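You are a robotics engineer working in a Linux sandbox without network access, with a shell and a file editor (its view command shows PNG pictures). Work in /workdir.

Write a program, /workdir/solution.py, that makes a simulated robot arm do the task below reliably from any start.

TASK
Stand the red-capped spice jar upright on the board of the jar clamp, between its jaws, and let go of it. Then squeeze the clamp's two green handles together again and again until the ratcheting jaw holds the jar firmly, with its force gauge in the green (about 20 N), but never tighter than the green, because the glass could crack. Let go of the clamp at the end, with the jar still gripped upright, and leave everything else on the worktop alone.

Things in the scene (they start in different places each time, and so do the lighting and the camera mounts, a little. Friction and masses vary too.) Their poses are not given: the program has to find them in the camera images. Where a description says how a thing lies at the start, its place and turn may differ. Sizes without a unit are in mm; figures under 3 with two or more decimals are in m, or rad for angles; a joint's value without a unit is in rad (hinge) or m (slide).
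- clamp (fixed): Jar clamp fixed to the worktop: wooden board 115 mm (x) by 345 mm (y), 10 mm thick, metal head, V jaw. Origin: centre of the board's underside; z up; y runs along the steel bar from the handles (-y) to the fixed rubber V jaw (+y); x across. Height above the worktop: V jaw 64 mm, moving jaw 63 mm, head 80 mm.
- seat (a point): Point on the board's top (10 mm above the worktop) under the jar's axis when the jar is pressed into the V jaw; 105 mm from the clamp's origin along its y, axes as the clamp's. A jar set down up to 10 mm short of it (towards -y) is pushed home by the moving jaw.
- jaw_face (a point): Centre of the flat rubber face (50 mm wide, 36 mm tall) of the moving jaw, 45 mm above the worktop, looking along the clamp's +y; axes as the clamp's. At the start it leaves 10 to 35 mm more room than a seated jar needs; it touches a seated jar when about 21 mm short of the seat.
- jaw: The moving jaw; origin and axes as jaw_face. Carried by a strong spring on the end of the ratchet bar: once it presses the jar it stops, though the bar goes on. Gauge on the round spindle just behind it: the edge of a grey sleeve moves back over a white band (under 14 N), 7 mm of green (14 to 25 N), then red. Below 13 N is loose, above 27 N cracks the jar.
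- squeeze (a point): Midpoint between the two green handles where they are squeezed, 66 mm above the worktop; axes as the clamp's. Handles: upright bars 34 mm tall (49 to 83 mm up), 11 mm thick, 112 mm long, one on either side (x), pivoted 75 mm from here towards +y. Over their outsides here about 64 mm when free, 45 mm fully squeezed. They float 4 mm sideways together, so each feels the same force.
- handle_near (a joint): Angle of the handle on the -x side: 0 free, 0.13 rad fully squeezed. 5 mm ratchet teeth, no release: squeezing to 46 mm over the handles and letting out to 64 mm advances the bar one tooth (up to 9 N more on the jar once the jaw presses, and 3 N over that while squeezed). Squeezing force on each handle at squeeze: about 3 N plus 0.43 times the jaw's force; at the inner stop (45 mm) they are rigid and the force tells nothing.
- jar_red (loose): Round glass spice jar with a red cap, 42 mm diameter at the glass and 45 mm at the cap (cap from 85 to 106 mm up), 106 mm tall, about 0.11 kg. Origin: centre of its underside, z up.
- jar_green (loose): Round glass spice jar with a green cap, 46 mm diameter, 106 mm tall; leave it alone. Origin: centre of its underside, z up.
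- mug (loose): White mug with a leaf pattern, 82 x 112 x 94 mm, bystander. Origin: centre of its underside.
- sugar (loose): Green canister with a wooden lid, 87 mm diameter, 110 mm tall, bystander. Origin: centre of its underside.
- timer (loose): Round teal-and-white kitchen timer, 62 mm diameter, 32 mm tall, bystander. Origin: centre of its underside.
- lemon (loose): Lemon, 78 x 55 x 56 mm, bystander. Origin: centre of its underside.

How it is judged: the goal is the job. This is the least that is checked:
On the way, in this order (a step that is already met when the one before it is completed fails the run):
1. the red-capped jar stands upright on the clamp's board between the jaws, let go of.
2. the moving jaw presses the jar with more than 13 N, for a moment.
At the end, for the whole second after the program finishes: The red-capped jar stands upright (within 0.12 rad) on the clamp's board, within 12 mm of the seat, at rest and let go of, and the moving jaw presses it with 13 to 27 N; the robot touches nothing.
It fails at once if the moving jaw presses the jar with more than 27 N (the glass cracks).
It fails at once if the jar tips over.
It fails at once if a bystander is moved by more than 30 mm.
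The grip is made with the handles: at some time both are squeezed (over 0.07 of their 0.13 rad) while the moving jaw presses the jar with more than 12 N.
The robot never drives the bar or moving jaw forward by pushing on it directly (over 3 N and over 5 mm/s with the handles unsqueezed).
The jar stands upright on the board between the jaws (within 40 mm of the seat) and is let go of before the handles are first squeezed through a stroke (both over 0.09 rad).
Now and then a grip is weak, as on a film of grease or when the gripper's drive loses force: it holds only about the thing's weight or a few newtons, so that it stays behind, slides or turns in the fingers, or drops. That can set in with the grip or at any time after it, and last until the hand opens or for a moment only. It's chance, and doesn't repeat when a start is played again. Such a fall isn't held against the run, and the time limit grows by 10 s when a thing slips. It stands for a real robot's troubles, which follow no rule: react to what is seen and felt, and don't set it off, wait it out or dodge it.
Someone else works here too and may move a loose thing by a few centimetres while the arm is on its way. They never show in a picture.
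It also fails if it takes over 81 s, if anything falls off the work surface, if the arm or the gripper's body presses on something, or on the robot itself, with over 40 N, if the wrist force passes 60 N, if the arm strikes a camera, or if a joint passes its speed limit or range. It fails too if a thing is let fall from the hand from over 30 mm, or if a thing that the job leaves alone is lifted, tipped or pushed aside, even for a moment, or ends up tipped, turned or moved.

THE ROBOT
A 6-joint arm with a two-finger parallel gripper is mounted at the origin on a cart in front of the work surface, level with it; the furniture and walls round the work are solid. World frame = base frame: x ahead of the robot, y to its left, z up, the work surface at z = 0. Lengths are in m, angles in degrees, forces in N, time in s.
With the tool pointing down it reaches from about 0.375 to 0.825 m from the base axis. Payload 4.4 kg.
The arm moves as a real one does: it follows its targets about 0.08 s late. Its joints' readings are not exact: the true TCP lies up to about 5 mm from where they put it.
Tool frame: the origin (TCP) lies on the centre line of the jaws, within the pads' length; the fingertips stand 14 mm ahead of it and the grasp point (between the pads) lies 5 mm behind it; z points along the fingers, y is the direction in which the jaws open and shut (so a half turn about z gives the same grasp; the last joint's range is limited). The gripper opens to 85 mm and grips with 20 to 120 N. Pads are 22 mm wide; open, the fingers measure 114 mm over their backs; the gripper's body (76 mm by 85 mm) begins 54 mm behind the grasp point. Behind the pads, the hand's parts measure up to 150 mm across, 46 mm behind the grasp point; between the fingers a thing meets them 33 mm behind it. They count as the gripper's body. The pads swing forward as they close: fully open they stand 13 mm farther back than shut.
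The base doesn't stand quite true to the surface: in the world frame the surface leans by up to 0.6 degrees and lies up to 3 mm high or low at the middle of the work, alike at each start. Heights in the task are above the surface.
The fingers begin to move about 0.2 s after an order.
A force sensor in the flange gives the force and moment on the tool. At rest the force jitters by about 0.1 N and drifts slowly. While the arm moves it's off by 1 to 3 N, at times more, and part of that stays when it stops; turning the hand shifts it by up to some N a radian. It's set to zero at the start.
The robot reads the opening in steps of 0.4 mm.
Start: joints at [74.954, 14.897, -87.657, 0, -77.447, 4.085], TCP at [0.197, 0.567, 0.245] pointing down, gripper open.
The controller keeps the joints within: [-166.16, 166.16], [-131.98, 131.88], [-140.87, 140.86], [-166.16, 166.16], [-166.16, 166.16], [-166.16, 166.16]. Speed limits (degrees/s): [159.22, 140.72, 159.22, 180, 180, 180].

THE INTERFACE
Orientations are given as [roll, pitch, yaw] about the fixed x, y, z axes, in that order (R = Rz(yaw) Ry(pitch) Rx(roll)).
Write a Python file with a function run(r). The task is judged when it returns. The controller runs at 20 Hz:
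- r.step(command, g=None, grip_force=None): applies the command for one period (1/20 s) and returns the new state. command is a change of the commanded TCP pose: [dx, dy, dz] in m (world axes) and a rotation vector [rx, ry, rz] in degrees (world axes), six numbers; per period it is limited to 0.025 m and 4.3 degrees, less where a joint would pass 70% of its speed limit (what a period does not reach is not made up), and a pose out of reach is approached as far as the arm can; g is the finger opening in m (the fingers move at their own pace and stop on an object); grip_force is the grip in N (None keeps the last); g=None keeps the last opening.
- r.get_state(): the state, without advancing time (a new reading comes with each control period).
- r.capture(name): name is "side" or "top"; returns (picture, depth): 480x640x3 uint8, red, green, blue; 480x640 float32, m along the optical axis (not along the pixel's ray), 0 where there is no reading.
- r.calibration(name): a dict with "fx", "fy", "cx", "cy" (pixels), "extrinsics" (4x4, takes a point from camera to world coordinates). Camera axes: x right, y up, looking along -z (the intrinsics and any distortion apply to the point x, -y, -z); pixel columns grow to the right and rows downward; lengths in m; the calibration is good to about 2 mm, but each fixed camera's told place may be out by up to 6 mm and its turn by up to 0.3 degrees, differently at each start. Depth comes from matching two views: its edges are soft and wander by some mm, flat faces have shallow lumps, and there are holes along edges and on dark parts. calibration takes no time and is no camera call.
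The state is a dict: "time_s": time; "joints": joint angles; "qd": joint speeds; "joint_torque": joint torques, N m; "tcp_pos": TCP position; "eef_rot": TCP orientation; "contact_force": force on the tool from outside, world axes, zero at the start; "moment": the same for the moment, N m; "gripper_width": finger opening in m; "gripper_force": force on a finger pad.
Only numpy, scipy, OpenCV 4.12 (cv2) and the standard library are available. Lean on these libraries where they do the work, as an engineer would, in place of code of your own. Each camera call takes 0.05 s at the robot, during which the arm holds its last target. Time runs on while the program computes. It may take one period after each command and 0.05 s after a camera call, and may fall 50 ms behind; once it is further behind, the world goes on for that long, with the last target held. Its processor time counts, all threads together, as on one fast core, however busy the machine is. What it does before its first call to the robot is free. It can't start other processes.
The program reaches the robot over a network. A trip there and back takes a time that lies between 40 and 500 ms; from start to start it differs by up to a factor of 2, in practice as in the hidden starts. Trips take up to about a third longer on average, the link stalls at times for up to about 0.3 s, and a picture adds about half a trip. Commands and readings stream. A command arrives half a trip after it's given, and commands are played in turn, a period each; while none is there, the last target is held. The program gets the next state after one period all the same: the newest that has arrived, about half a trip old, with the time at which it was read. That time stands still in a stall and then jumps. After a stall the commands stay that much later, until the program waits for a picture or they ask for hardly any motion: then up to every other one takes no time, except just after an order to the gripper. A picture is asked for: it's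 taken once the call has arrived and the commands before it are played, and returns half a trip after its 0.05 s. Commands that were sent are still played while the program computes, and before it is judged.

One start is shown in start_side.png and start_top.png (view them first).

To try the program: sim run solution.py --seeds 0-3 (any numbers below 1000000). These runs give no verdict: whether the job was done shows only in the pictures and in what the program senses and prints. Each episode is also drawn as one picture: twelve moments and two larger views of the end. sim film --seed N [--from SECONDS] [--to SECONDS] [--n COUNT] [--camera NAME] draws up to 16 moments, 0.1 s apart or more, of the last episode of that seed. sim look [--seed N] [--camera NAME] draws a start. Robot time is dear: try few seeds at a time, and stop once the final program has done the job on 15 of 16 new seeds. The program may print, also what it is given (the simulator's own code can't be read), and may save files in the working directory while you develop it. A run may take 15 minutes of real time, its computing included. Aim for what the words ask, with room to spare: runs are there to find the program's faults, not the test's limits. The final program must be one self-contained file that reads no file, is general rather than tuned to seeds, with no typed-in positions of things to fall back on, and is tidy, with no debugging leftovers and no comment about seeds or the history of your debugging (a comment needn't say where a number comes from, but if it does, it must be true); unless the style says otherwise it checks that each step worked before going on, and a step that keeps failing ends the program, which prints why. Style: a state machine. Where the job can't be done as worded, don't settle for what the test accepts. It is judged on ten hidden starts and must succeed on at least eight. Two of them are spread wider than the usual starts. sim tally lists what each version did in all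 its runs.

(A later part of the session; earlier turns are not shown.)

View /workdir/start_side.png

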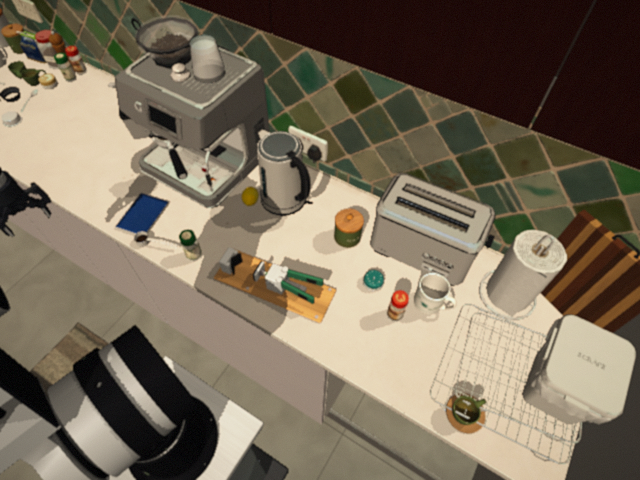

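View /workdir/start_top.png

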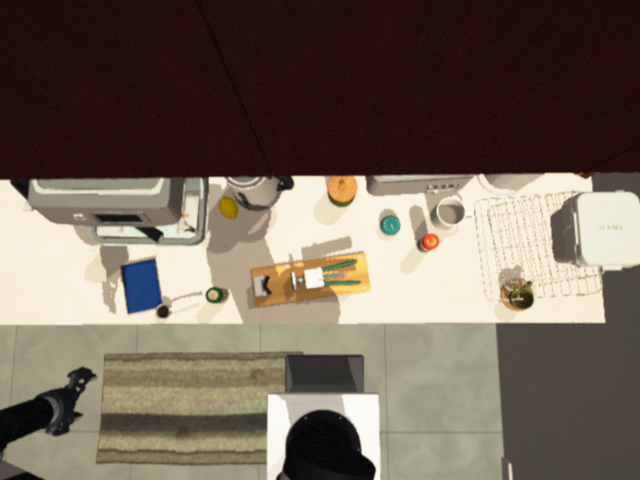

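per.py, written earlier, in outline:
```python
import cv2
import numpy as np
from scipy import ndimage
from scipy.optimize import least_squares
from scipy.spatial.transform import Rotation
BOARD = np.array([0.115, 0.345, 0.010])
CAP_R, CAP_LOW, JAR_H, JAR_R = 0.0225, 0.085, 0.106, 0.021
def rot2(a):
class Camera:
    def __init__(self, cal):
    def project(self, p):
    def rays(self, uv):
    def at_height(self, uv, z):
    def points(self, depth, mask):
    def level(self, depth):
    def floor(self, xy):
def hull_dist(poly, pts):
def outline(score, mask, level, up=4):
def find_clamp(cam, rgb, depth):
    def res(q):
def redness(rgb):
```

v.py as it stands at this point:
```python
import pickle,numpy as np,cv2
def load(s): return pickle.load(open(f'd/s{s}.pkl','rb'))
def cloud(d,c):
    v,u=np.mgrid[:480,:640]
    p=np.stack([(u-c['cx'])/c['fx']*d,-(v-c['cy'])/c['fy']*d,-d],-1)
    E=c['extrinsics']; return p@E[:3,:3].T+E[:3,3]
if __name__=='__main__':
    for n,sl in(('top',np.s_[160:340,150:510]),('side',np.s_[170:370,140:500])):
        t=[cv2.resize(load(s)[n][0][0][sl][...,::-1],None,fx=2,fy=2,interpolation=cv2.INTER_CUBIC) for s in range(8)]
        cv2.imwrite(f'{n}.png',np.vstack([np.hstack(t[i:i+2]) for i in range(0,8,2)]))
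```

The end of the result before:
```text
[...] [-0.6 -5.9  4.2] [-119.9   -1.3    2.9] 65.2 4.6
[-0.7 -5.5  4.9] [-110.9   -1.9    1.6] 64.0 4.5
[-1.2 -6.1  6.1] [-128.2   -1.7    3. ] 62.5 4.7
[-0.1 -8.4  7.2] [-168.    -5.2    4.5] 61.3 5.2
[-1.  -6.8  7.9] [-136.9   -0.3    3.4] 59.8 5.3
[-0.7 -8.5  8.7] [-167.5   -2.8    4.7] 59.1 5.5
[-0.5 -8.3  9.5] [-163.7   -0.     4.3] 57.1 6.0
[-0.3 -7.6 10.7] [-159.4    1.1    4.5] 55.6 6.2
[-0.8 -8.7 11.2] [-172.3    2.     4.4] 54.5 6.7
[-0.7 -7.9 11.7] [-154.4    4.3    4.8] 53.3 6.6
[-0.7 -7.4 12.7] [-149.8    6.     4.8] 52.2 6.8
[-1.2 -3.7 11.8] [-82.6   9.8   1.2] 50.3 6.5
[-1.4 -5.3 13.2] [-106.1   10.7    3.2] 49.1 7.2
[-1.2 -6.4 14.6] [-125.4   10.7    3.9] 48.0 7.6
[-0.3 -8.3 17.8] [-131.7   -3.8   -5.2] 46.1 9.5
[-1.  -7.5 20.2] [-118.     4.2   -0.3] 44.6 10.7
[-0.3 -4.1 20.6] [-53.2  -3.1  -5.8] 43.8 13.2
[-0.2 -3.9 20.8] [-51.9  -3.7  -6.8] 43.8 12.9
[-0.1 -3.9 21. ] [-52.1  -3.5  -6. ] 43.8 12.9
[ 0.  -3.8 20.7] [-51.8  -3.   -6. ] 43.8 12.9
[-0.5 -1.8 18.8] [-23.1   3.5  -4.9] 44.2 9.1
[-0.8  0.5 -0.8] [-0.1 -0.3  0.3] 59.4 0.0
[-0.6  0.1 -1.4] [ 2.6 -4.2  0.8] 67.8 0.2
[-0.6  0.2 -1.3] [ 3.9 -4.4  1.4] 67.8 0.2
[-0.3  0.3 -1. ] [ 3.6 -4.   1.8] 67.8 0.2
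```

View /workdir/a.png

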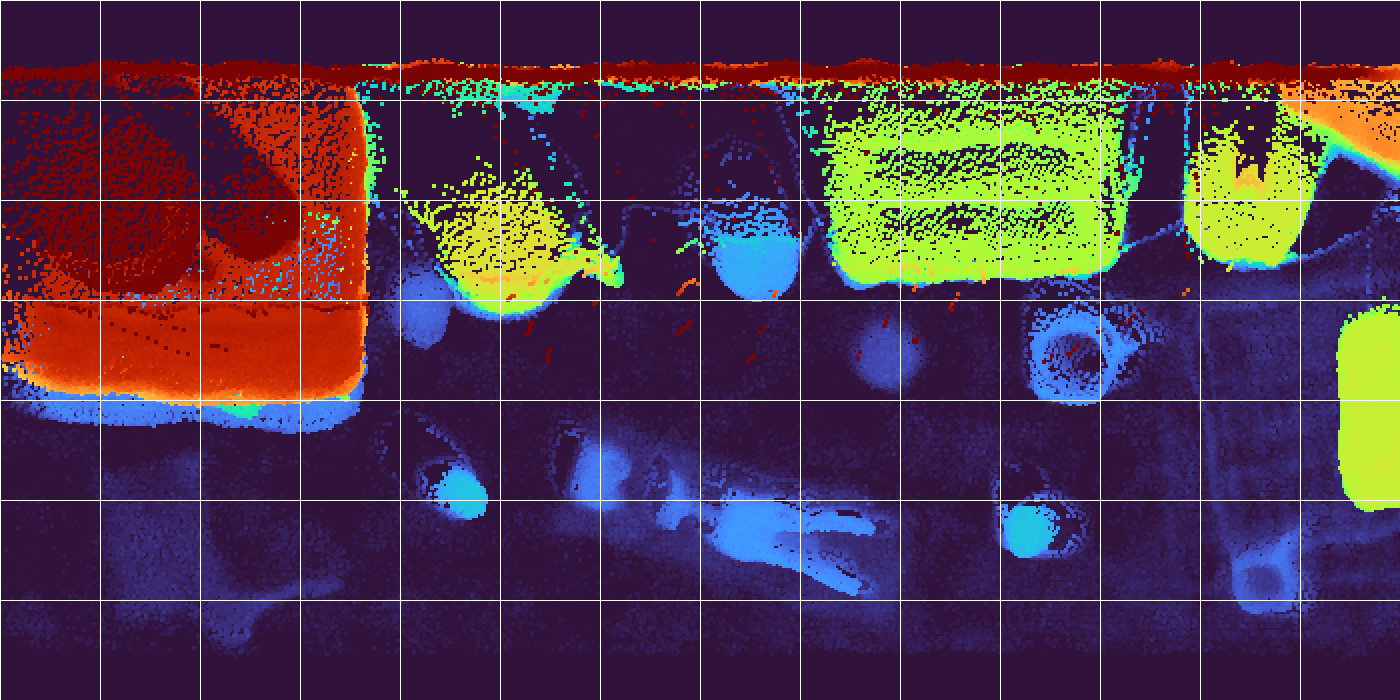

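```bash
cd /workdir; cat > t2.py <<'E'
from per import *
from v import load
T=[]
for s in (0,2,4,6):
    D=load(s);cam=Camera(D['side_c']);im,d=D['side'][0];cam.level(d)
    q=find_clamp(cam,im,d)[0]
    corners = np.array([[x, y, z] for x in (-.5, .5) for y in (-.5, .5) for z in (0, 1)]) * BOARD
    xy = corners[:, :2] @ rot2(q[2]).T + q[:2]; uv=cam.project(np.c_[xy, corners[:, 2] + cam.floor(xy)])
    o=(uv.mean(0)-[70,55]).astype(int)
    c=im[o[1]:o[1]+110,o[0]:o[0]+140]
    S=cv2.cvtColor(c,cv2.COLOR_RGB2HSV)[...,1]
    a=np.hstack([cv2.resize(x,None,fx=5,fy=5,interpolation=cv2.INTER_LINEAR) for x in (c[...,::-1],np.dstack([S]*3))])
    h=cv2.convexHull((((uv-o+.5)*5-.5)*16).astype(np.int32))
    cv2.polylines(a,[h],True,(255,0,0),1,cv2.LINE_AA,4);cv2.polylines(a,[h+[700*16,0]],True,(0,0,255),1,cv2.LINE_AA,4)
    T.append(a)
cv2.imwrite('a.png',np.vstack(T[:4]))
E
python3 t2.py
```

View /workdir/a.png

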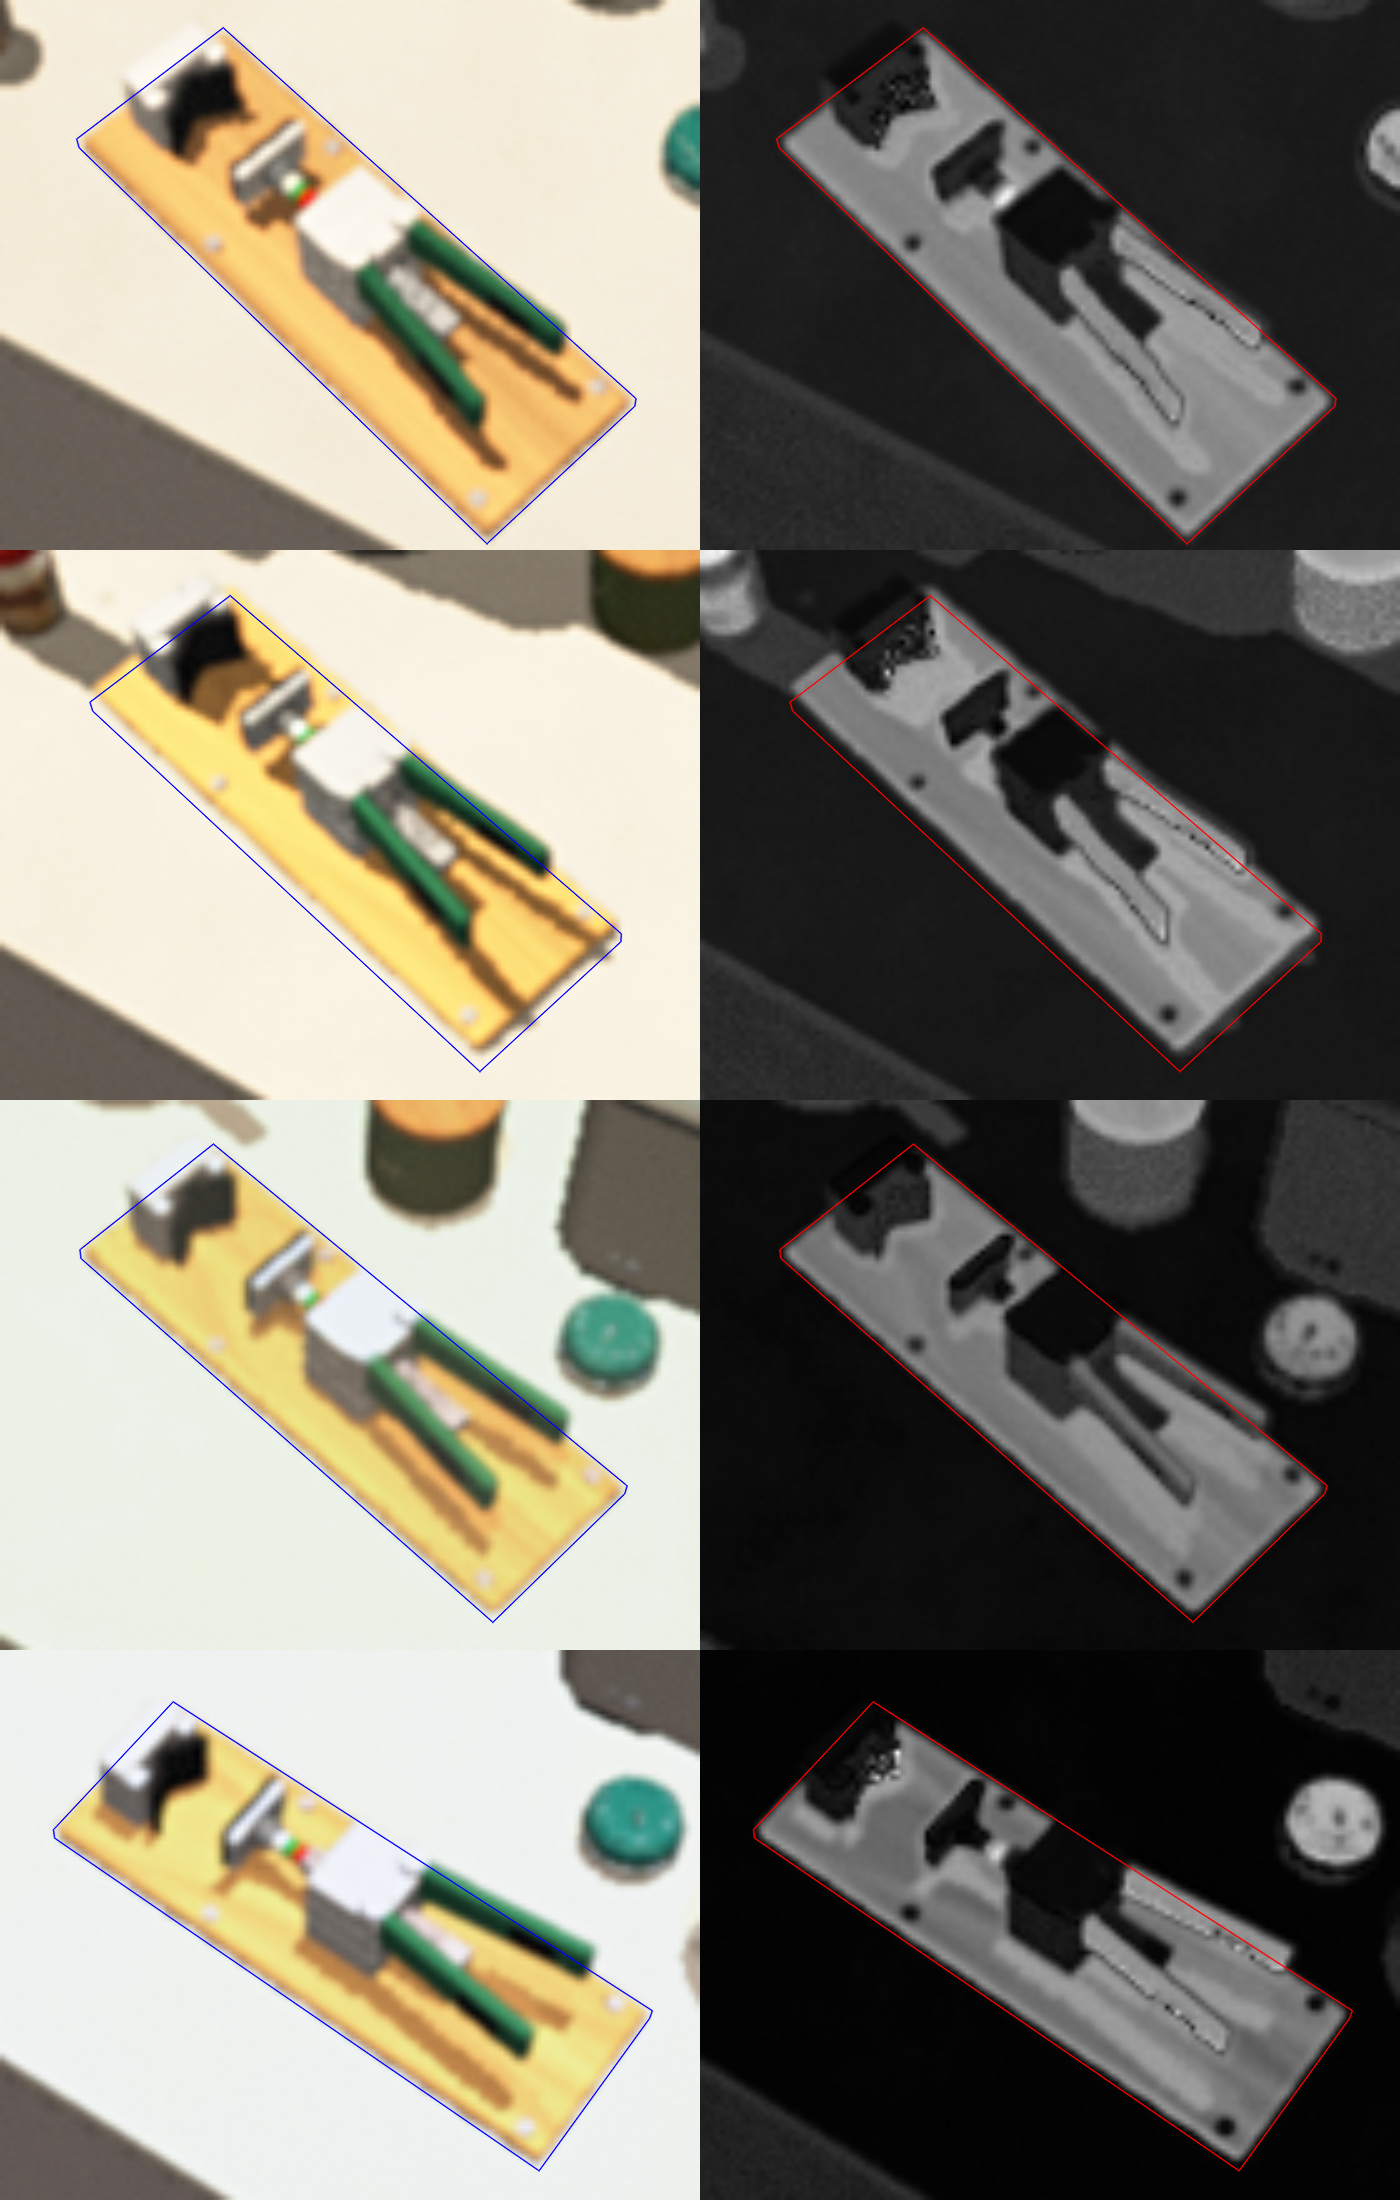

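```bash
cd /workdir; cat > solution.py <<'E'
"""Stand the red-capped jar in the jar clamp and ratchet the jaw into the green.

The cameras find the clamp and the jar. The jar in the hand is lined up with the seat in
one and the same camera, so that calibration errors cancel. The jaw's force is worked out
from the force on the finger pads during each stroke of the handles.

Units: m, N, s, rad. A "height" is measured above the worktop.
"""
from collections import Counter, namedtuple

import cv2
import numpy as np
from scipy.optimize import least_squares
from scipy.spatial.transform import Rotation

# The jar.
JAR_HEIGHT = 0.106
CAP_RADIUS = 0.0225
CAP_HEIGHT = 0.021

# The clamp, in its own frame.
BOARD = np.array([0.115, 0.345, 0.010])
SEAT_Y = 0.105
JAW_TOP = 0.064
PADS_Y = -0.099                 # the pads' outer edges then bear on the squeeze point
PADS_HEIGHT = 0.068
SHORT_OF_SEAT = (0.005, 0.009, 0.002)   # places to set the jar down, tried in turn

# The ratchet. "Travel" is the driving pawl's, from where it picks up the bar.
STOP_WIDTH = 0.0442             # opening the gripper reads at the handles' inner stop
FULL_TRAVEL = 0.0082
FIRST_CLICK = 0.0050            # no tooth can be gained with less travel
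STROKE_WINDOW = (0.0040, 0.0068)    # beyond it the pads lie flat and the lever changes
PROBE_WINDOW = (0.0020, 0.0030)
TOOTH_HELD = 0.0015             # travel at which the pawl has taken over a 15 N load
TOOTH_NEXT = TOOTH_HELD + 0.005
JAW_RATE = 1420.0               # N on the jar per m of travel
TOOTH_FORCE = 8.0
ENOUGH = 15.0                   # from just under this, one more tooth stays in the green
MAX_STROKES = 18

# The hand.
PERIOD = 0.05
OPEN = 0.085
JAR_GRIP = 20.0
HANDLE_GRIP = 25.0
GRASP_HEIGHT = 0.090            # of the TCP above the jar's underside
HOVER_HEIGHT = 0.140
TRAVEL_HEIGHT = 0.190
CARRY_GAP = 0.125               # under the carried jar: clears every loose thing
MIN_RADIUS = 0.43
WRIST_RANGE = np.radians(150)
MAX_FAILURES = 4


class StepFailed(Exception):
    """A step did not work; `retry` is the state to go on from, or None to give up."""

    def __init__(self, why, retry=None):
        super().__init__(why)
        self.retry = retry


class Collision(Exception):
    """The wrist met a force that no step calls for."""


def unit(angle):
    return np.array([np.cos(angle), np.sin(angle)])


def bearing(vector):
    return np.arctan2(vector[1], vector[0])


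def rot2(angle):
    return np.column_stack([unit(angle), unit(angle + np.pi / 2)])


def pointing_down(yaw):
    """Tool orientation whose fingers open across the direction `yaw`."""
    return Rotation.from_euler("xyz", [np.pi, 0.0, yaw])


# ---------------------------------------------------------------------------- vision

Cap = namedtuple("Cap", "xy height")


class Camera:
    """A fixed camera. All it measures is in its own, slightly wrong, world frame."""

    def __init__(self, robot, name):
        self.robot, self.name = robot, name
        cal = robot.calibration(name)
        self.focal = np.array([cal["fx"], -cal["fy"]])
        self.centre = np.array([cal["cx"], cal["cy"]])
        pose = np.array(cal["extrinsics"], float)
        self.axes, self.place = pose[:3, :3], pose[:3, 3]
        self.rgb = self.depth = self.hsv = self.plane = None
        self.bias = np.zeros(2)     # where this camera sees a thing, less where the arm finds it

    def capture(self):
        self.rgb, self.depth = self.robot.capture(self.name)
        self.hsv = cv2.cvtColor(self.rgb, cv2.COLOR_RGB2HSV)

    def project(self, xy, height):
        local = (np.column_stack([xy, self.floor(xy) + height]) - self.place) @ self.axes
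        return local[:, :2] / -local[:, 2:] * self.focal + self.centre

    def world_points(self, mask):
        v, u = np.nonzero(mask & (self.depth > 0))
        rays = np.column_stack([(np.column_stack([u, v]) - self.centre) / self.focal, -np.ones(len(u))])
        return self.place + rays @ self.axes.T * self.depth[v, u, None]

    def points(self, mask):
        """Rows of x, y, height for the pixels in the mask."""
        points = self.world_points(mask)
        points[:, 2] -= self.floor(points[:, :2])
        return points

    def floor(self, xy):
        return xy @ self.plane[:2] + self.plane[2]

    def fit_worktop(self):
        grid = np.zeros(self.depth.shape, bool)
        grid[::4, ::4] = True
        p = self.world_points(grid)
        reach = np.hypot(p[:, 0], p[:, 1])
        p = p[(abs(p[:, 2]) < 0.025) & (reach < 0.85) & (p[:, 0] > 0.375)]
        design = np.column_stack([p[:, :2], np.ones(len(p))])
        self.plane = least_squares(lambda k: design @ k - p[:, 2], np.zeros(3), lambda k: design,
                                   loss="cauchy", f_scale=0.003).x

    def tall_points(self):
        """Points high enough to be in the hand's way, without the strays at depth steps."""
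        kernel = np.ones((3, 3), np.uint8)
        nearest = cv2.erode(np.where(self.depth > 0, self.depth, np.float32(9)), kernel)
        p = self.points(cv2.dilate(self.depth, kernel) - nearest < 0.06)
        p[:, :2] -= self.bias
        return p[(p[:, 2] > 0.06) & (p[:, 2] < 0.42) & (p[:, 0] > 0.3) & (np.hypot(p[:, 0], p[:, 1]) < 0.95)]


def blobs(mask, min_area):
    _, labels, stats, _ = cv2.connectedComponentsWithStats(mask.astype(np.uint8))
    return [labels == i for i in 1 + np.nonzero(stats[1:, cv2.CC_STAT_AREA] >= min_area)[0]]


def hull_distance(corners, pixels):
    """Signed distance of the pixels from the corners' convex hull, negative inside."""
    hull = corners[cv2.convexHull(corners.astype(np.float32), returnPoints=False)[:, 0]]
    edges = np.roll(hull, -1, axis=0) - hull
    normals = np.column_stack([edges[:, 1], -edges[:, 0]]) / np.linalg.norm(edges, axis=1)[:, None]
    return (pixels @ normals.T - (normals * hull).sum(axis=1)).max(axis=1)


def outer_edge(score, blob, zoom=4):
    """Sub-pixel points where the score falls through a half, on the blob's convex outline."""
    x, y, w, h = cv2.boundingRect(blob.astype(np.uint8))
    left, top = max(x - 3, 0), max(y - 3, 0)
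    window = np.s_[top:y + h + 3, left:x + w + 3]
    near = cv2.dilate(blob[window].astype(np.uint8), np.ones((5, 5), np.uint8))
    fine = cv2.resize(score[window] * near, None, fx=zoom, fy=zoom)
    contours, _ = cv2.findContours((fine > 0.5).astype(np.uint8), cv2.RETR_EXTERNAL, cv2.CHAIN_APPROX_NONE)
    edge = (np.vstack(contours)[::2, 0] + 0.5) / zoom - 0.5 + [left, top]
    return edge[hull_distance(edge, edge) > -1.2]


def fit_outline(silhouette, edge, start, scale):
    """Fit a convex shape to edge points. Returns its pose and the share of its outline seen."""
    def misfit(q):
        return np.append(hull_distance(silhouette(q[:-1]), edge) - q[-1], q[-1] + 0.3)

    fit = least_squares(misfit, np.append(start, -0.3), loss="cauchy", f_scale=0.6,
                        x_scale=np.append(scale, 1.0), bounds=([-np.inf] * len(start) + [-0.9], [np.inf] * len(start) + [0.3]))
    pose = fit.x[:-1]
    matched = edge[abs(fit.fun[:-1]) < 0.8] - silhouette(pose).mean(axis=0)
    sectors, _ = np.histogram(bearing(matched.T), bins=24, range=(-np.pi, np.pi))
    return pose, np.mean(sectors > 0)


def find_clamp(cam):
    """The clamp's x, y and yaw from its board's outline and its green handles, or None."""
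    hue, saturation, value = cv2.split(cam.hsv)
    wooden = (hue >= 8) & (hue <= 35) & (value > 60)
    candidates = []
    for blob in blobs(wooden & (saturation > 85), 500):
        p = cam.points(blob)
        p = p[abs(p[:, 2] - BOARD[2]) < 0.012]
        if len(p) > 400:
            centre, size, degrees = cv2.minAreaRect(p[:, :2].astype(np.float32))
            yaw = np.radians(degrees + 90 * (size[0] > size[1]))
            candidates.append((abs(np.sort(size) - BOARD[:2]).sum(), blob, np.append(centre, yaw)))
    if not candidates:
        return None
    _, blob, start = min(candidates, key=lambda c: c[0])

    around = cv2.dilate(blob.astype(np.uint8), np.ones((11, 11), np.uint8)).astype(bool) & ~blob
    low, high = np.median(saturation[around]), np.median(saturation[blob])
    edge = outer_edge(((saturation - low) / (high - low) * wooden).astype(np.float32), blob)
    box = np.array([[x, y, z] for x in (-0.5, 0.5) for y in (-0.5, 0.5) for z in (0.5, 1)]) * BOARD
    pose, seen = fit_outline(lambda q: cam.project(box[:, :2] @ rot2(q[2]).T + q[:2], box[:, 2]),
                             edge, start, [0.003, 0.003, 0.02])

    green = cam.points((hue > 50) & (hue < 90) & (saturation > 70))
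    local = (green[:, :2] - pose[:2]) @ rot2(pose[2])
    handles = local[(abs(local) < BOARD[:2] / 2).all(axis=1) & (green[:, 2] > 0.04)]
    if seen < 0.5 or len(handles) < 20:
        return None
    pose[2] += np.pi * (np.median(handles[:, 1]) > 0)
    return pose


def red_blobs(cam):
    hue, saturation, value = cv2.split(cam.hsv)
    return blobs(((hue < 9) | (hue > 170)) & (saturation > 110) & (value > 45), 30)


def find_cap(cam, height=JAR_HEIGHT, near=None):
    """The upright red cap whose top is at about this height, and near a place if one is given.

    The cap's place is fitted for the given height; its height is the depth picture's own.
    """
    red = cam.rgb[..., 0].astype(np.float32) - cam.rgb[..., 1:].max(axis=2)
    score = red / np.maximum(cv2.dilate(red, np.ones((5, 5), np.uint8)), 30)
    rim = CAP_RADIUS * unit(np.linspace(0, 2 * np.pi, 24, endpoint=False)).T
    rims, heights = np.vstack([rim, rim]), np.repeat([height - CAP_HEIGHT, height], len(rim))
    found = []
    for blob in red_blobs(cam):
        p = cam.points(blob)
        if not 10 < len(p) < 900:
            continue
        middle = np.median(p, axis=0)
        if not -0.05 < middle[2] - height < 0.025 or np.hypot(*middle[:2]) > 0.85:
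            continue
        if near is not None and np.linalg.norm(middle[:2] - near) > 0.09:
            continue
        start = middle[:2] + (middle[:2] - cam.place[:2]) * (middle[2] - height + CAP_HEIGHT / 2) / (cam.place[2] - middle[2])
        xy, seen = fit_outline(lambda q: cam.project(rims + q, heights), outer_edge(score, blob), start, [0.003, 0.003])
        lid = np.zeros(blob.shape, np.uint8)
        cv2.fillConvexPoly(lid, np.rint(cam.project(0.5 * rim + xy, height)).astype(np.int32), 1)
        top = cam.points(lid.astype(bool))[:, 2]
        if seen > 0.6 and len(top) > 5:
            found.append((seen, Cap(xy, np.median(top))))
    return max(found, key=lambda f: f[0])[1] if found else None


def hand_clearance(obstacles, xy, height, yaw):
    """Room round the open hand as it comes straight down until its TCP is at this height."""
    p = obstacles[np.linalg.norm(obstacles[:, :2] - xy, axis=1) < 0.13]
    local, above = abs((p[:, :2] - xy) @ rot2(yaw)), p[:, 2] - height

    def outside(half_size):
        return np.linalg.norm(np.maximum(local - half_size, 0), axis=1)

    fingers = np.where(above > -0.025, outside([0.015, 0.060]), 1.0)
    hand = np.where(above > 0.020, np.minimum(outside([0.020, 0.076]), np.hypot(*local.T) - 0.045), 1.0)
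    room = np.sort(np.minimum(fingers, hand))
    return room[3] if len(room) > 3 else 1.0       # a few stray points are no obstacle


# ---------------------------------------------------------------------------- motion

class Arm:
    """Streams small steps to the robot and keeps count of the commanded pose."""

    def __init__(self, robot):
        self.robot = robot
        self.state = robot.get_state()
        self.home = self.position
        self.target, self.attitude = self.position, self.orientation
        self.force_limit = 40.0

    @property
    def position(self):
        return np.array(self.state["tcp_pos"])

    @property
    def orientation(self):
        return Rotation.from_euler("xyz", self.state["eef_rot"], degrees=True)

    @property
    def yaw(self):
        return self.attitude.as_euler("xyz")[2]

    @property
    def force(self):
        return np.array(self.state["contact_force"])

    @property
    def width(self):
        return self.state["gripper_width"]

    @property
    def pad_force(self):
        return self.state["gripper_force"]

    def step(self, target=None, attitude=None, opening=None, grip=None):
        target = self.target if target is None else target
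        attitude = self.attitude if attitude is None else attitude
        turn = (attitude * self.attitude.inv()).as_rotvec(degrees=True)
        self.state = self.robot.step([*(target - self.target), *turn], opening, grip)
        self.target, self.attitude = target, attitude
        if np.linalg.norm(self.force) > self.force_limit:
            raise Collision(f"{np.linalg.norm(self.force):.0f} N at the wrist")

    def wait(self, seconds, until=lambda: False):
        """Hold still; True as soon as the condition is met."""
        for _ in range(round(seconds / PERIOD)):
            if until():
                return True
            self.step()
        return until()

    def move(self, goal, attitude=None, speed=0.4, stop=lambda: False):
        """Ease along a line, bent outwards where it nears the base. False if stopped early."""
        start, turn_from = self.target, self.attitude
        turn = ((turn_from if attitude is None else attitude) * turn_from.inv()).as_rotvec()
        distance = np.linalg.norm(goal - start)
        seconds = max(np.pi / 2 * max(distance / speed, np.linalg.norm(turn) / 1.2), 2.0 * np.sqrt(distance), 0.2)
        closest = min(MIN_RADIUS, np.hypot(*start[:2]), np.hypot(*goal[:2]))
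        share = (1 - np.cos(np.linspace(0, np.pi, round(seconds / PERIOD) + 1)[1:])) / 2
        path = start + np.outer(share, goal - start)
        bow = max(closest - np.hypot(path[:, 0], path[:, 1]).min(), 0.0)
        path[:, :2] *= (1 + 4 * bow * share * (1 - share) / np.hypot(path[:, 0], path[:, 1]))[:, None]
        for point, s in zip(path, share):
            self.step(point, Rotation.from_rotvec(turn * s) * turn_from)
            if stop():
                return False
        return True

    def shift(self, dz, **options):
        return self.move(self.target + [0, 0, dz], **options)

    def settle(self):
        """Wait for the arm to arrive, and make up what the controller left out."""
        goal, attitude = self.target, self.attitude

        def arrived():
            return (np.linalg.norm(self.position - goal) < 0.002 and abs(self.state["qd"]).max() < 1.0
                    and (self.orientation * attitude.inv()).magnitude() < 0.02)

        for _ in range(3):
            if self.wait(1.5, arrived):
                return
            self.target, self.attitude = self.position, self.orientation
            self.move(goal, attitude, speed=0.1)
        raise StepFailed(f"the arm does not reach {goal.round(3)}")

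    def creep_down(self, lowest, speed, rest_force):
        """Go down slowly, never far ahead of the readings. True on touching something."""
        for _ in range(round(8.0 / PERIOD)):
            if self.force[2] - rest_force[2] > 3.5:
                self.step(np.append(self.target[:2], self.position[2] + 0.0005))
                return True
            if self.position[2] < lowest + 0.0015:
                break
            floor = max(lowest, self.position[2] - 0.003)
            self.step(np.append(self.target[:2], min(self.target[2], max(self.target[2] - speed * PERIOD, floor))))
        return False

    def mean_force(self):
        readings = []
        for _ in range(3):
            self.step()
            readings.append(self.force)
        return np.mean(readings, axis=0)

    def open_to(self, width):
        self.step(opening=width)
        return self.wait(2.0, lambda: self.width > width - 0.002)


# ---------------------------------------------------------------------------- ratchet

class Ratchet:
    """Works out the jaw's force from strokes: rows of opening and pad force while closing."""

    def __init__(self):
        self.pickup = None          # opening at which the pawl picks up the bar
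        self.idle = np.inf          # pad force of a stroke with the jaw unloaded

    @property
    def leverage(self):
        """Pawl travel per change of opening, and so pad force per jaw force."""
        return FULL_TRAVEL / (self.pickup - STOP_WIDTH)

    def width_at(self, travel):
        return self.pickup - travel / self.leverage

    def samples(self, stroke, window):
        travel = (self.pickup - stroke[:, 0]) * self.leverage
        inside = (travel >= window[0]) & (travel <= window[1])
        return travel[inside], stroke[inside, 1]

    def learn(self, stroke):
        """Take the lever and the idle force from a complete stroke, if it is the lightest yet."""
        middle = stroke[(stroke[:, 0] > 0.048) & (stroke[:, 0] < 0.055), 1]
        if len(middle) < 3 or np.median(middle) > self.idle + 0.15:
            return
        self.idle = min(self.idle, np.median(middle))
        slack = np.nonzero((stroke[:, 1] < 0.65 * self.idle) & (stroke[:, 0] > 0.056))[0]
        if len(slack):
            self.pickup = stroke[slack[-1], 0]

    def jaw_force(self, stroke, window, tooth):
        """Force that the jaw keeps on the tooth at this travel; None if the stroke doesn't tell."""
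        travel, force = self.samples(stroke, window)
        if len(force) < 2:
            return None
        return np.median((force - self.idle) / self.leverage + JAW_RATE * (tooth - travel))


# ---------------------------------------------------------------------------- the job

class Job:
    """The state machine. Each state is a method that returns the next one, or None when done."""

    def __init__(self, robot):
        self.arm = Arm(robot)
        self.top, self.side = Camera(robot, "top"), Camera(robot, "side")
        self.cameras = (self.top, self.side)
        self.ratchet = Ratchet()
        self.clamp_xy = self.clamp_yaw = self.obstacles = None
        self.jar = None             # where it stands
        self.stand = 0.0            # height of what it stands on
        self.hang = None            # of its underside below the TCP, while it is held
        self.rest_force = None
        self.misses = self.strokes = 0
        self.jaw_force = 0.0

    def run(self):
        failures = Counter()
        state = self.survey
        while state:
            try:
                state = state()
            except Collision as collision:
                self.arm.force_limit = np.inf
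                self.arm.move(self.arm.position + [0, 0, 0.005])
                print(f"Stopped in {state.__name__}: {collision}.")
                return
            except StepFailed as failure:
                failures[state.__name__] += 1
                if failure.retry is None or failures[state.__name__] >= MAX_FAILURES:
                    print(f"Stopped in {state.__name__}: {failure}.")
                    return
                print(f"{state.__name__}: {failure}; trying again.")
                state = failure.retry
        print(f"Done: the jaw holds the jar with about {self.jaw_force:.1f} N after {self.strokes} strokes.")

    # Places and poses, in the arm's frame.

    def floor(self, xy):
        return np.mean([cam.floor(xy) for cam in self.cameras])

    def above(self, xy, height):
        return np.append(xy, self.floor(xy) + height)

    def on_clamp(self, y):
        return self.clamp_xy + rot2(self.clamp_yaw) @ [0.0, y]

    def from_seat(self, xy):
        return (xy - self.on_clamp(SEAT_Y)) @ rot2(self.clamp_yaw)

    def view_bearing(self, xy):
        return bearing(xy - self.side.place[:2])

    def free_attitude(self, xy, height):
        """The hand turned so that the side camera sees between the fingers, as far as there is room."""
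        yaws = self.view_bearing(xy) + np.radians(sorted(range(-90, 91, 10), key=abs))
        yaws = yaws[abs(yaws - bearing(xy)) < WRIST_RANGE]
        room = [min(hand_clearance(self.obstacles, xy, height, yaw), 0.015) for yaw in yaws]
        return pointing_down(yaws[np.argmax(room)])

    def rise(self, height=TRAVEL_HEIGHT):
        goal = self.above(self.arm.target[:2], height)
        if goal[2] > self.arm.target[2]:
            self.arm.move(goal, speed=0.25)

    def see_jar(self, cam, height, near=None):
        cam.capture()
        cap = find_cap(cam, height, None if near is None else near + cam.bias)
        return cap and cap._replace(xy=cap.xy - cam.bias)

    def see_standing_jar(self, cam, near=None):
        """Look for the jar upright on the worktop or the board, and note where it stands."""
        cap = self.see_jar(cam, JAR_HEIGHT, near)
        if cap is None:
            return False
        on_board = (abs((cap.xy - self.clamp_xy) @ rot2(self.clamp_yaw)) < BOARD[:2] / 2).all()
        stand = BOARD[2] if on_board else 0.0
        if on_board:
            cap = find_cap(cam, JAR_HEIGHT + stand, cap.xy + cam.bias)
            cap = cap and cap._replace(xy=cap.xy - cam.bias)
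        if cap is None or abs(cap.height - JAR_HEIGHT - stand) > 0.015:
            return False
        self.jar, self.stand = cap.xy, stand
        return True

    def jar_is_seated(self, short, aside):
        x, y = self.from_seat(self.jar)
        return self.stand > 0 and abs(x) < aside and -short < y < 0.008

    def jar_gone(self):
        return self.arm.width < 0.036

    # States.

    def survey(self):
        poses = []
        for cam in self.cameras:
            cam.capture()
        for cam in self.cameras:
            cam.fit_worktop()
            poses.append(find_clamp(cam))
        if any(pose is None for pose in poses) or np.linalg.norm(poses[0][:2] - poses[1][:2]) > 0.03:
            raise StepFailed("the two cameras do not both find the clamp", self.survey)
        self.clamp_xy = np.mean(poses, axis=0)[:2]
        self.clamp_yaw = bearing(sum(unit(pose[2]) for pose in poses))
        for cam, pose in zip(self.cameras, poses):
            cam.bias = pose[:2] - self.clamp_xy

        sightings = [cap.xy - cam.bias for cam in self.cameras if (cap := find_cap(cam))]
        if not sightings:
            raise StepFailed("no red-capped jar in sight", self.survey)
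        self.jar = sightings[0]
        tall = np.vstack([cam.tall_points() for cam in self.cameras])
        self.obstacles = tall[np.linalg.norm(tall[:, :2] - self.jar, axis=1) > 0.042]
        return self.approach

    def approach(self):
        """Go over the jar and look again, since it may have been moved."""
        arm = self.arm
        self.rise(HOVER_HEIGHT + self.stand)
        for _ in range(3):
            expected = self.jar
            attitude = self.free_attitude(expected, GRASP_HEIGHT + self.stand)
            hover = self.above(expected, HOVER_HEIGHT + self.stand)
            arm.move(hover, attitude)
            arm.wait(0.1)
            if not self.see_standing_jar(self.side, expected):
                return self.look_from_aside
            if np.linalg.norm(self.jar - expected) < 0.012:
                return self.grasp
        raise StepFailed("the jar does not stay in one place", self.search)

    def look_from_aside(self):
        """The hand hides the jar: take it out of the line of sight."""
        aside = self.jar + 0.10 * unit(self.view_bearing(self.jar) + np.pi / 2)
        self.arm.move(self.above(aside, TRAVEL_HEIGHT))
        self.arm.wait(0.1)
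        if not self.see_standing_jar(self.side, self.jar):
            raise StepFailed("the jar is not where it was", self.search)
        self.arm.move(self.above(self.jar, HOVER_HEIGHT + self.stand),
                      self.free_attitude(self.jar, GRASP_HEIGHT + self.stand))
        return self.grasp

    def search(self):
        """Find the jar anew, if need be with the arm back at its start, out of the pictures."""
        self.arm.step(opening=OPEN)
        self.rise()
        for retreat in (False, True):
            if retreat:
                self.arm.move(self.arm.home, pointing_down(bearing(self.arm.home)))
            if any(self.see_standing_jar(cam) for cam in (self.side, self.top)):
                return self.check_placed if self.jar_is_seated(0.012, 0.008) else self.approach
        raise StepFailed("the jar is nowhere to be seen upright", self.search)

    def grasp(self):
        arm = self.arm
        arm.move(self.above(self.jar, HOVER_HEIGHT - 0.015 + self.stand))
        rest = arm.force
        if not arm.move(self.above(self.jar, GRASP_HEIGHT + self.stand), speed=0.06,
                        stop=lambda: np.linalg.norm(arm.force - rest) > 8):
            arm.step(arm.position + [0, 0, 0.003])
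            raise StepFailed("a finger met something on the way down", self.approach)
        for opening in np.arange(0.066, 0.036, -0.003):
            arm.step(opening=opening, grip=JAR_GRIP)
        arm.step(opening=0.025)
        gripped = arm.wait(1.5, lambda: self.jar_gone() or (arm.width < 0.048 and arm.pad_force > 0.6 * JAR_GRIP))
        if not gripped or self.jar_gone():
            why = f"no firm grip ({1000 * arm.width:.0f} mm, {arm.pad_force:.0f} N)"
            arm.open_to(OPEN)
            raise StepFailed(why, self.approach)
        self.hang = arm.position[2] - self.floor(self.jar) - self.stand
        return self.lift

    def lift(self):
        """Raise the jar a little and see that it has come along."""
        arm, gap = self.arm, 0.018
        arm.shift(gap, speed=0.08)
        arm.wait(0.2)
        cap = self.see_jar(self.side, JAR_HEIGHT + self.stand + gap, self.jar)
        arm.step()
        slipped = cap is not None and cap.height < JAR_HEIGHT + self.stand + gap / 2
        if slipped or self.jar_gone() or arm.pad_force < 0.5 * JAR_GRIP:
            if not slipped and not self.jar_gone():
                arm.shift(0.003 - gap, speed=0.05)
            arm.open_to(OPEN)
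            raise StepFailed("the jar slipped as it was lifted", self.approach)
        return self.carry

    def carry(self):
        arm = self.arm
        spot = self.on_clamp(SEAT_Y - SHORT_OF_SEAT[0])
        attitude = self.free_attitude(spot, self.hang + BOARD[2])
        if not (arm.move(self.above(arm.target[:2], self.hang + CARRY_GAP), speed=0.25, stop=self.jar_gone)
                and arm.move(self.above(spot, self.hang + CARRY_GAP), attitude, speed=0.3, stop=self.jar_gone)):
            raise StepFailed("the jar dropped out of the fingers", self.search)
        return self.line_up

    def line_up(self):
        """Put the jar over the gap between the jaws, as the side camera sees both."""
        arm = self.arm
        spot = self.on_clamp(SEAT_Y - SHORT_OF_SEAT[self.misses % len(SHORT_OF_SEAT)])
        arm.move(self.above(arm.target[:2], self.hang + JAW_TOP + 0.035), speed=0.15)
        arm.settle()
        tcp = arm.position
        height = tcp[2] - self.floor(spot) - self.hang + JAR_HEIGHT
        cap = self.see_jar(self.side, height, tcp[:2])
        if self.jar_gone():
            raise StepFailed("the jar dropped out of the fingers", self.search)
        if cap is None:
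            raise StepFailed("the jar cannot be seen in the hand", self.line_up)
        if height - cap.height > 0.008:
            self.hang += height - cap.height
            raise StepFailed("the jar has slid down in the fingers", self.line_up)

        # Along the fingers' opening the jar is centred on the TCP: what is seen there is bias.
        across = unit(arm.yaw + np.pi / 2)
        bias = across * ((cap.xy - tcp[:2]) @ across)
        arm.move(self.above(tcp[:2] + spot - cap.xy, self.hang + JAW_TOP + 0.007), speed=0.08)
        self.clamp_xy = self.clamp_xy - bias
        for cam in self.cameras:
            cam.bias = cam.bias + bias
        return self.set_down

    def set_down(self):
        arm = self.arm
        arm.settle()
        rest = arm.mean_force()
        jaws, board = (self.floor(arm.target[:2]) + self.hang + h for h in (JAW_TOP, BOARD[2]))
        blocked = arm.creep_down(jaws - 0.006, 0.008, rest)
        if not blocked:
            blocked = not arm.move(np.append(arm.target[:2], board + 0.006), speed=0.06,
                                   stop=lambda: arm.force[2] - rest[2] > 6)
        if self.jar_gone():
            raise StepFailed("the jar dropped out of the fingers", self.search)
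        if blocked and arm.position[2] > board + 0.030:
            arm.step(np.append(arm.target[:2], min(arm.position[2] + 0.001, arm.target[2] + 0.02)))
            self.misses += 1
            raise StepFailed("the jar came down on a jaw", self.line_up)
        if blocked:
            arm.step(np.append(arm.target[:2], arm.position[2] + 0.0005))
        else:
            arm.wait(1.0, lambda: arm.position[2] < arm.target[2] + 0.002 or arm.force[2] - rest[2] > 3.5)
            arm.creep_down(board - 0.008, 0.005, rest)
        if not arm.open_to(OPEN):
            raise StepFailed("the fingers do not open")
        self.rise(HOVER_HEIGHT + BOARD[2] + 0.01)
        return self.check_placed

    def check_placed(self):
        """With the hand on its way to the handles, see that the jar stands between the jaws."""
        arm, pads = self.arm, self.on_clamp(PADS_Y)
        yaws = self.clamp_yaw + np.pi * np.arange(-1.5, 2)
        yaw = min(yaws[abs(yaws - bearing(pads)) < WRIST_RANGE], key=lambda y: abs(y - arm.yaw))
        placed = self.see_standing_jar(self.side, self.on_clamp(SEAT_Y)) or self.see_standing_jar(self.top)
        if not placed:
            raise StepFailed("the jar is not seen standing at the seat", self.search)
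        if not self.jar_is_seated(0.014, 0.009):
            raise StepFailed(f"the jar stands {(1000 * self.from_seat(self.jar)).round()} mm off the seat", self.approach)
        arm.move(self.above(pads, HOVER_HEIGHT), pointing_down(yaw), speed=0.3)
        return self.straddle

    def straddle(self):
        """Lower the open fingers on either side of the handles."""
        arm, pads = self.arm, self.arm.target[:2]
        arm.move(self.above(pads, 0.096), speed=0.15)
        arm.settle()
        if arm.creep_down(self.floor(pads) + 0.080, 0.010, arm.mean_force()):
            raise StepFailed("a finger came down on a handle")
        arm.move(self.above(pads, PADS_HEIGHT), speed=0.05)
        return self.stroke

    def squeeze(self, width, pace):
        """Let the handles out, then close to this width. Rows of opening, pad force, side force."""
        arm, across = self.arm, unit(self.clamp_yaw)
        let_out = 0.072 if self.ratchet.pickup is None else self.ratchet.pickup + 0.005
        arm.step(opening=let_out, grip=HANDLE_GRIP)
        if not arm.wait(2.0, lambda: abs(arm.width - let_out) < 0.002):
            raise StepFailed("the fingers do not open", self.stroke)
        rest = arm.force
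        orders = [*np.arange(let_out - 0.002, width, -pace * PERIOD), width]
        rows, last_time = [], None
        for i in range(len(orders) + round(1.5 / PERIOD)):
            arm.step(opening=orders[i] if i < len(orders) else None)
            if arm.state["time_s"] != last_time:
                last_time = arm.state["time_s"]
                rows.append([arm.width, arm.pad_force, (arm.force - rest)[:2] @ across])
            if arm.width < width + 0.0015 or abs(rows[-1][2]) > 10:
                break
        arm.step(opening=let_out)
        return np.array(rows)

    def stroke(self):
        arm, ratchet = self.arm, self.ratchet
        if self.strokes >= MAX_STROKES:
            raise StepFailed("the jaw does not tighten")
        self.strokes += 1
        rows = self.squeeze(STOP_WIDTH - 0.001, 0.016)
        complete = rows[:, 0].min() < STOP_WIDTH + 0.001
        side_force = np.mean(rows[-4:, 2])
        if abs(side_force) > 2.0:
            arm.move(arm.target + np.append(0.002 * np.sign(side_force) * unit(self.clamp_yaw), 0))
        elif complete:
            ratchet.learn(rows)
        if ratchet.pickup is None:
            if self.strokes >= 5:
                raise StepFailed("the handles cannot be felt through a whole stroke")
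            return self.stroke
        force = ratchet.jaw_force(rows, STROKE_WINDOW, TOOTH_NEXT)
        if force is None:
            if rows[:, 0].min() > ratchet.width_at(FIRST_CLICK):
                raise StepFailed("the handles did not close", self.stroke)
            force = self.jaw_force + TOOTH_FORCE
        self.jaw_force = force
        return self.probe if force >= ENOUGH else self.stroke

    def probe(self):
        """Squeeze short of a tooth to feel what the ratchet really holds."""
        rows = self.squeeze(self.ratchet.width_at(PROBE_WINDOW[1]) - 0.001, 0.010)
        held = self.ratchet.jaw_force(rows, PROBE_WINDOW, TOOTH_HELD)
        if held is None:
            raise StepFailed("the handles did not close", self.probe)
        if held < self.jaw_force - TOOTH_FORCE / 2 and held < ENOUGH:
            self.jaw_force = held
            raise StepFailed("the last tooth did not catch", self.stroke)
        return self.let_go

    def let_go(self):
        if not self.arm.open_to(OPEN):
            raise StepFailed("the fingers do not open", self.let_go)
        self.rise()
        self.arm.settle()
        return self.final_check

    def final_check(self):
        seat = self.on_clamp(SEAT_Y)
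        if not any(self.see_standing_jar(cam, seat) and self.jar_is_seated(0.008, 0.008) for cam in self.cameras[::-1]):
            raise StepFailed("the jar is not seen upright on the seat", self.final_check)
        return None


def run(r):
    Job(r).run()
E
cat > hook.py <<'E'

import pickle,sys,os
class Rec:
    def __init__(s,r): s.r=r; s.log=[]; s.pics=[]; s.tag=''; s.g=None; s.st=r.get_state()
    def get_state(s): return s.r.get_state()
    def calibration(s,n): return s.r.calibration(n)
    def step(s,c,g=None,f=None):
        s.st=s.r.step(c,g,f); s.g=g if g is not None else s.g
        s.log.append(dict(s.st,tag=s.tag,g=s.g,c=c)); return s.st
    def capture(s,n):
        p=s.r.capture(n); s.pics.append((s.tag,n,p,s.r.get_state())); return p
def run(r):
    R=Rec(r); J=Job(R); seq=[]; notes=[]; strokes=[]
    import functools
    for name in STATES:
        def wrap(f,name=name):
            @functools.wraps(f)
            def w():
                R.tag=name
                if not seq or seq[-1][0]!=name: seq.append((name,round(R.st['time_s'],1)))
                o=f()
                if name=='check_placed' or name=='final_check': notes.append((name[:5],(1e3*J.from_seat(J.jar)).round(1).tolist()))
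                return o
            return w
        if hasattr(J,name): setattr(J,name,wrap(getattr(J,name)))
    sj=J.see_jar
    def see(cam,h,near=None):
        c=sj(cam,h,near); notes.append((R.tag[:5],c and [round(1e3*float(c.height-h),1)]+((c.xy-R.r.get_state()['tcp_pos'][:2])*1e3).round(1).tolist())); return c
    J.see_jar=see
    sq=J.squeeze
    def s2(*a):
        o=sq(*a); strokes.append(o); return o
    J.squeeze=s2
    jf=J.ratchet.jaw_force; Fs=[]
    def j2(*a):
        o=jf(*a); Fs.append((o and round(float(o),1),round(float(np.mean(a[0][-4:,2])),1))); return o
    J.ratchet.jaw_force=j2
    try:
        if 'tweak' in globals(): tweak(J)
        J.run()
        if J.clamp_xy is not None and seq[-1][0]=='final_check':
            for _ in range(2): R.capture('side')
    finally:
        print(' '.join('%s@%s'%x for x in seq)); print(notes); print('F',Fs,'idle',J.ratchet.idle,'pickup',J.ratchet.pickup)
        pk={}
        for l in R.log: pk[l['tag']]=max(pk.get(l['tag'],0),round(float(np.linalg.norm(l['contact_force']))))
        print({k:v for k,v in pk.items() if v>6})
        key='%.0f_%.0f'%tuple(1e4*r.calibration('top')['extrinsics'][:2,3]); print('log',key)
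        pickle.dump(dict(log=R.log,pics=R.pics,strokes=strokes,F=Fs,jaw=J.jaw_force,cal={n:r.calibration(n) for n in('top','side')}),open('d/r_%s.pkl'%key,'wb'))
STATES='survey approach look_from_aside search grasp lift carry line_up set_down check_placed straddle stroke probe let_go final_check right_jar put_back'.split()
E
cat > t3.py <<'E'
from solution import *
from v import load
import time
np.set_printoptions(precision=1,suppress=True,linewidth=200)
class F:
    def __init__(s,D): s.D=D
    def calibration(s,n): return s.D[n+'_c']
    def capture(s,n): return s.D[n][0]
    def get_state(s): return s.D['s']
for s in range(8):
    J=Job(F(load(s)));t=time.process_time();J.survey();t=time.process_time()-t
    print(s,J.clamp_xy*1e3,round(np.degrees(J.clamp_yaw),1),J.side.bias*1e3,[((c.xy-cam.bias)*1e3,round(c.height*1e3)) for cam in J.cameras if (c:=find_cap(cam))],round(t,2),
      [(round(np.degrees(J.free_attitude(p,h).as_euler('xyz')[2]-J.view_bearing(p))),round(1e3*hand_clearance(J.obstacles,p,h,J.view_bearing(p)))) for p,h in((J.jar,.09),(J.on_clamp(.1),.1))])
E
python3 t3.py
```

```text
0 [477.7 -35.9] -16.8 [-5.5  0.4] [(array([505.9, 241.8]), 103), (array([505.9, 240.7]), 105)] 0.76 [(0, 1000), (0, 60)]
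1 [570.9  74.7] -1.5 [ 1.9 -5.9] [(array([ 446.2, -282.3]), 104), (array([ 447.5, -280.2]), 108)] 0.53 [(0, 1000), (0, 53)]
2 [533.7  73.7] -14.0 [0.4 3.3] [(array([547.6, 322.8]), 101), (array([549.9, 326.7]), 100)] 0.63 [(0, 27), (0, 66)]
3 [ 604.5 -103.1] 7.6 [-0.1  0.4] [(array([ 424.1, -420.7]), 103), (array([ 424.4, -416.9]), 102)] 0.51 [(0, 1000), (0, 33)]
4 [592.1 -68. ] -14.5 [ 1.  -1.4] [(array([ 516.1, -398.1]), 99), (array([ 520.1, -397.5]), 105)] 0.96 [(0, 58), (0, 50)]
5 [461. -89.] -7.4 [-0.7 -0.3] [(array([526.8, 293.9]), 100), (array([527.7, 298.7]), 102)] 0.42 [(0, 45), (0, 53)]
6 [ 527.5 -115. ] -4.3 [1.8 2.1] [(array([512.9, 335.6]), 104), (array([516.2, 338.5]), 104)] 0.7 [(0, 30), (0, 41)]
7 [518.8 117. ] -9.3 [-3.6  0.7] [(array([ 436.9, -394. ]), 107), (array([ 439.4, -390.2]), 105)] 0.41 [(0, 1000), (0, 45)]
```

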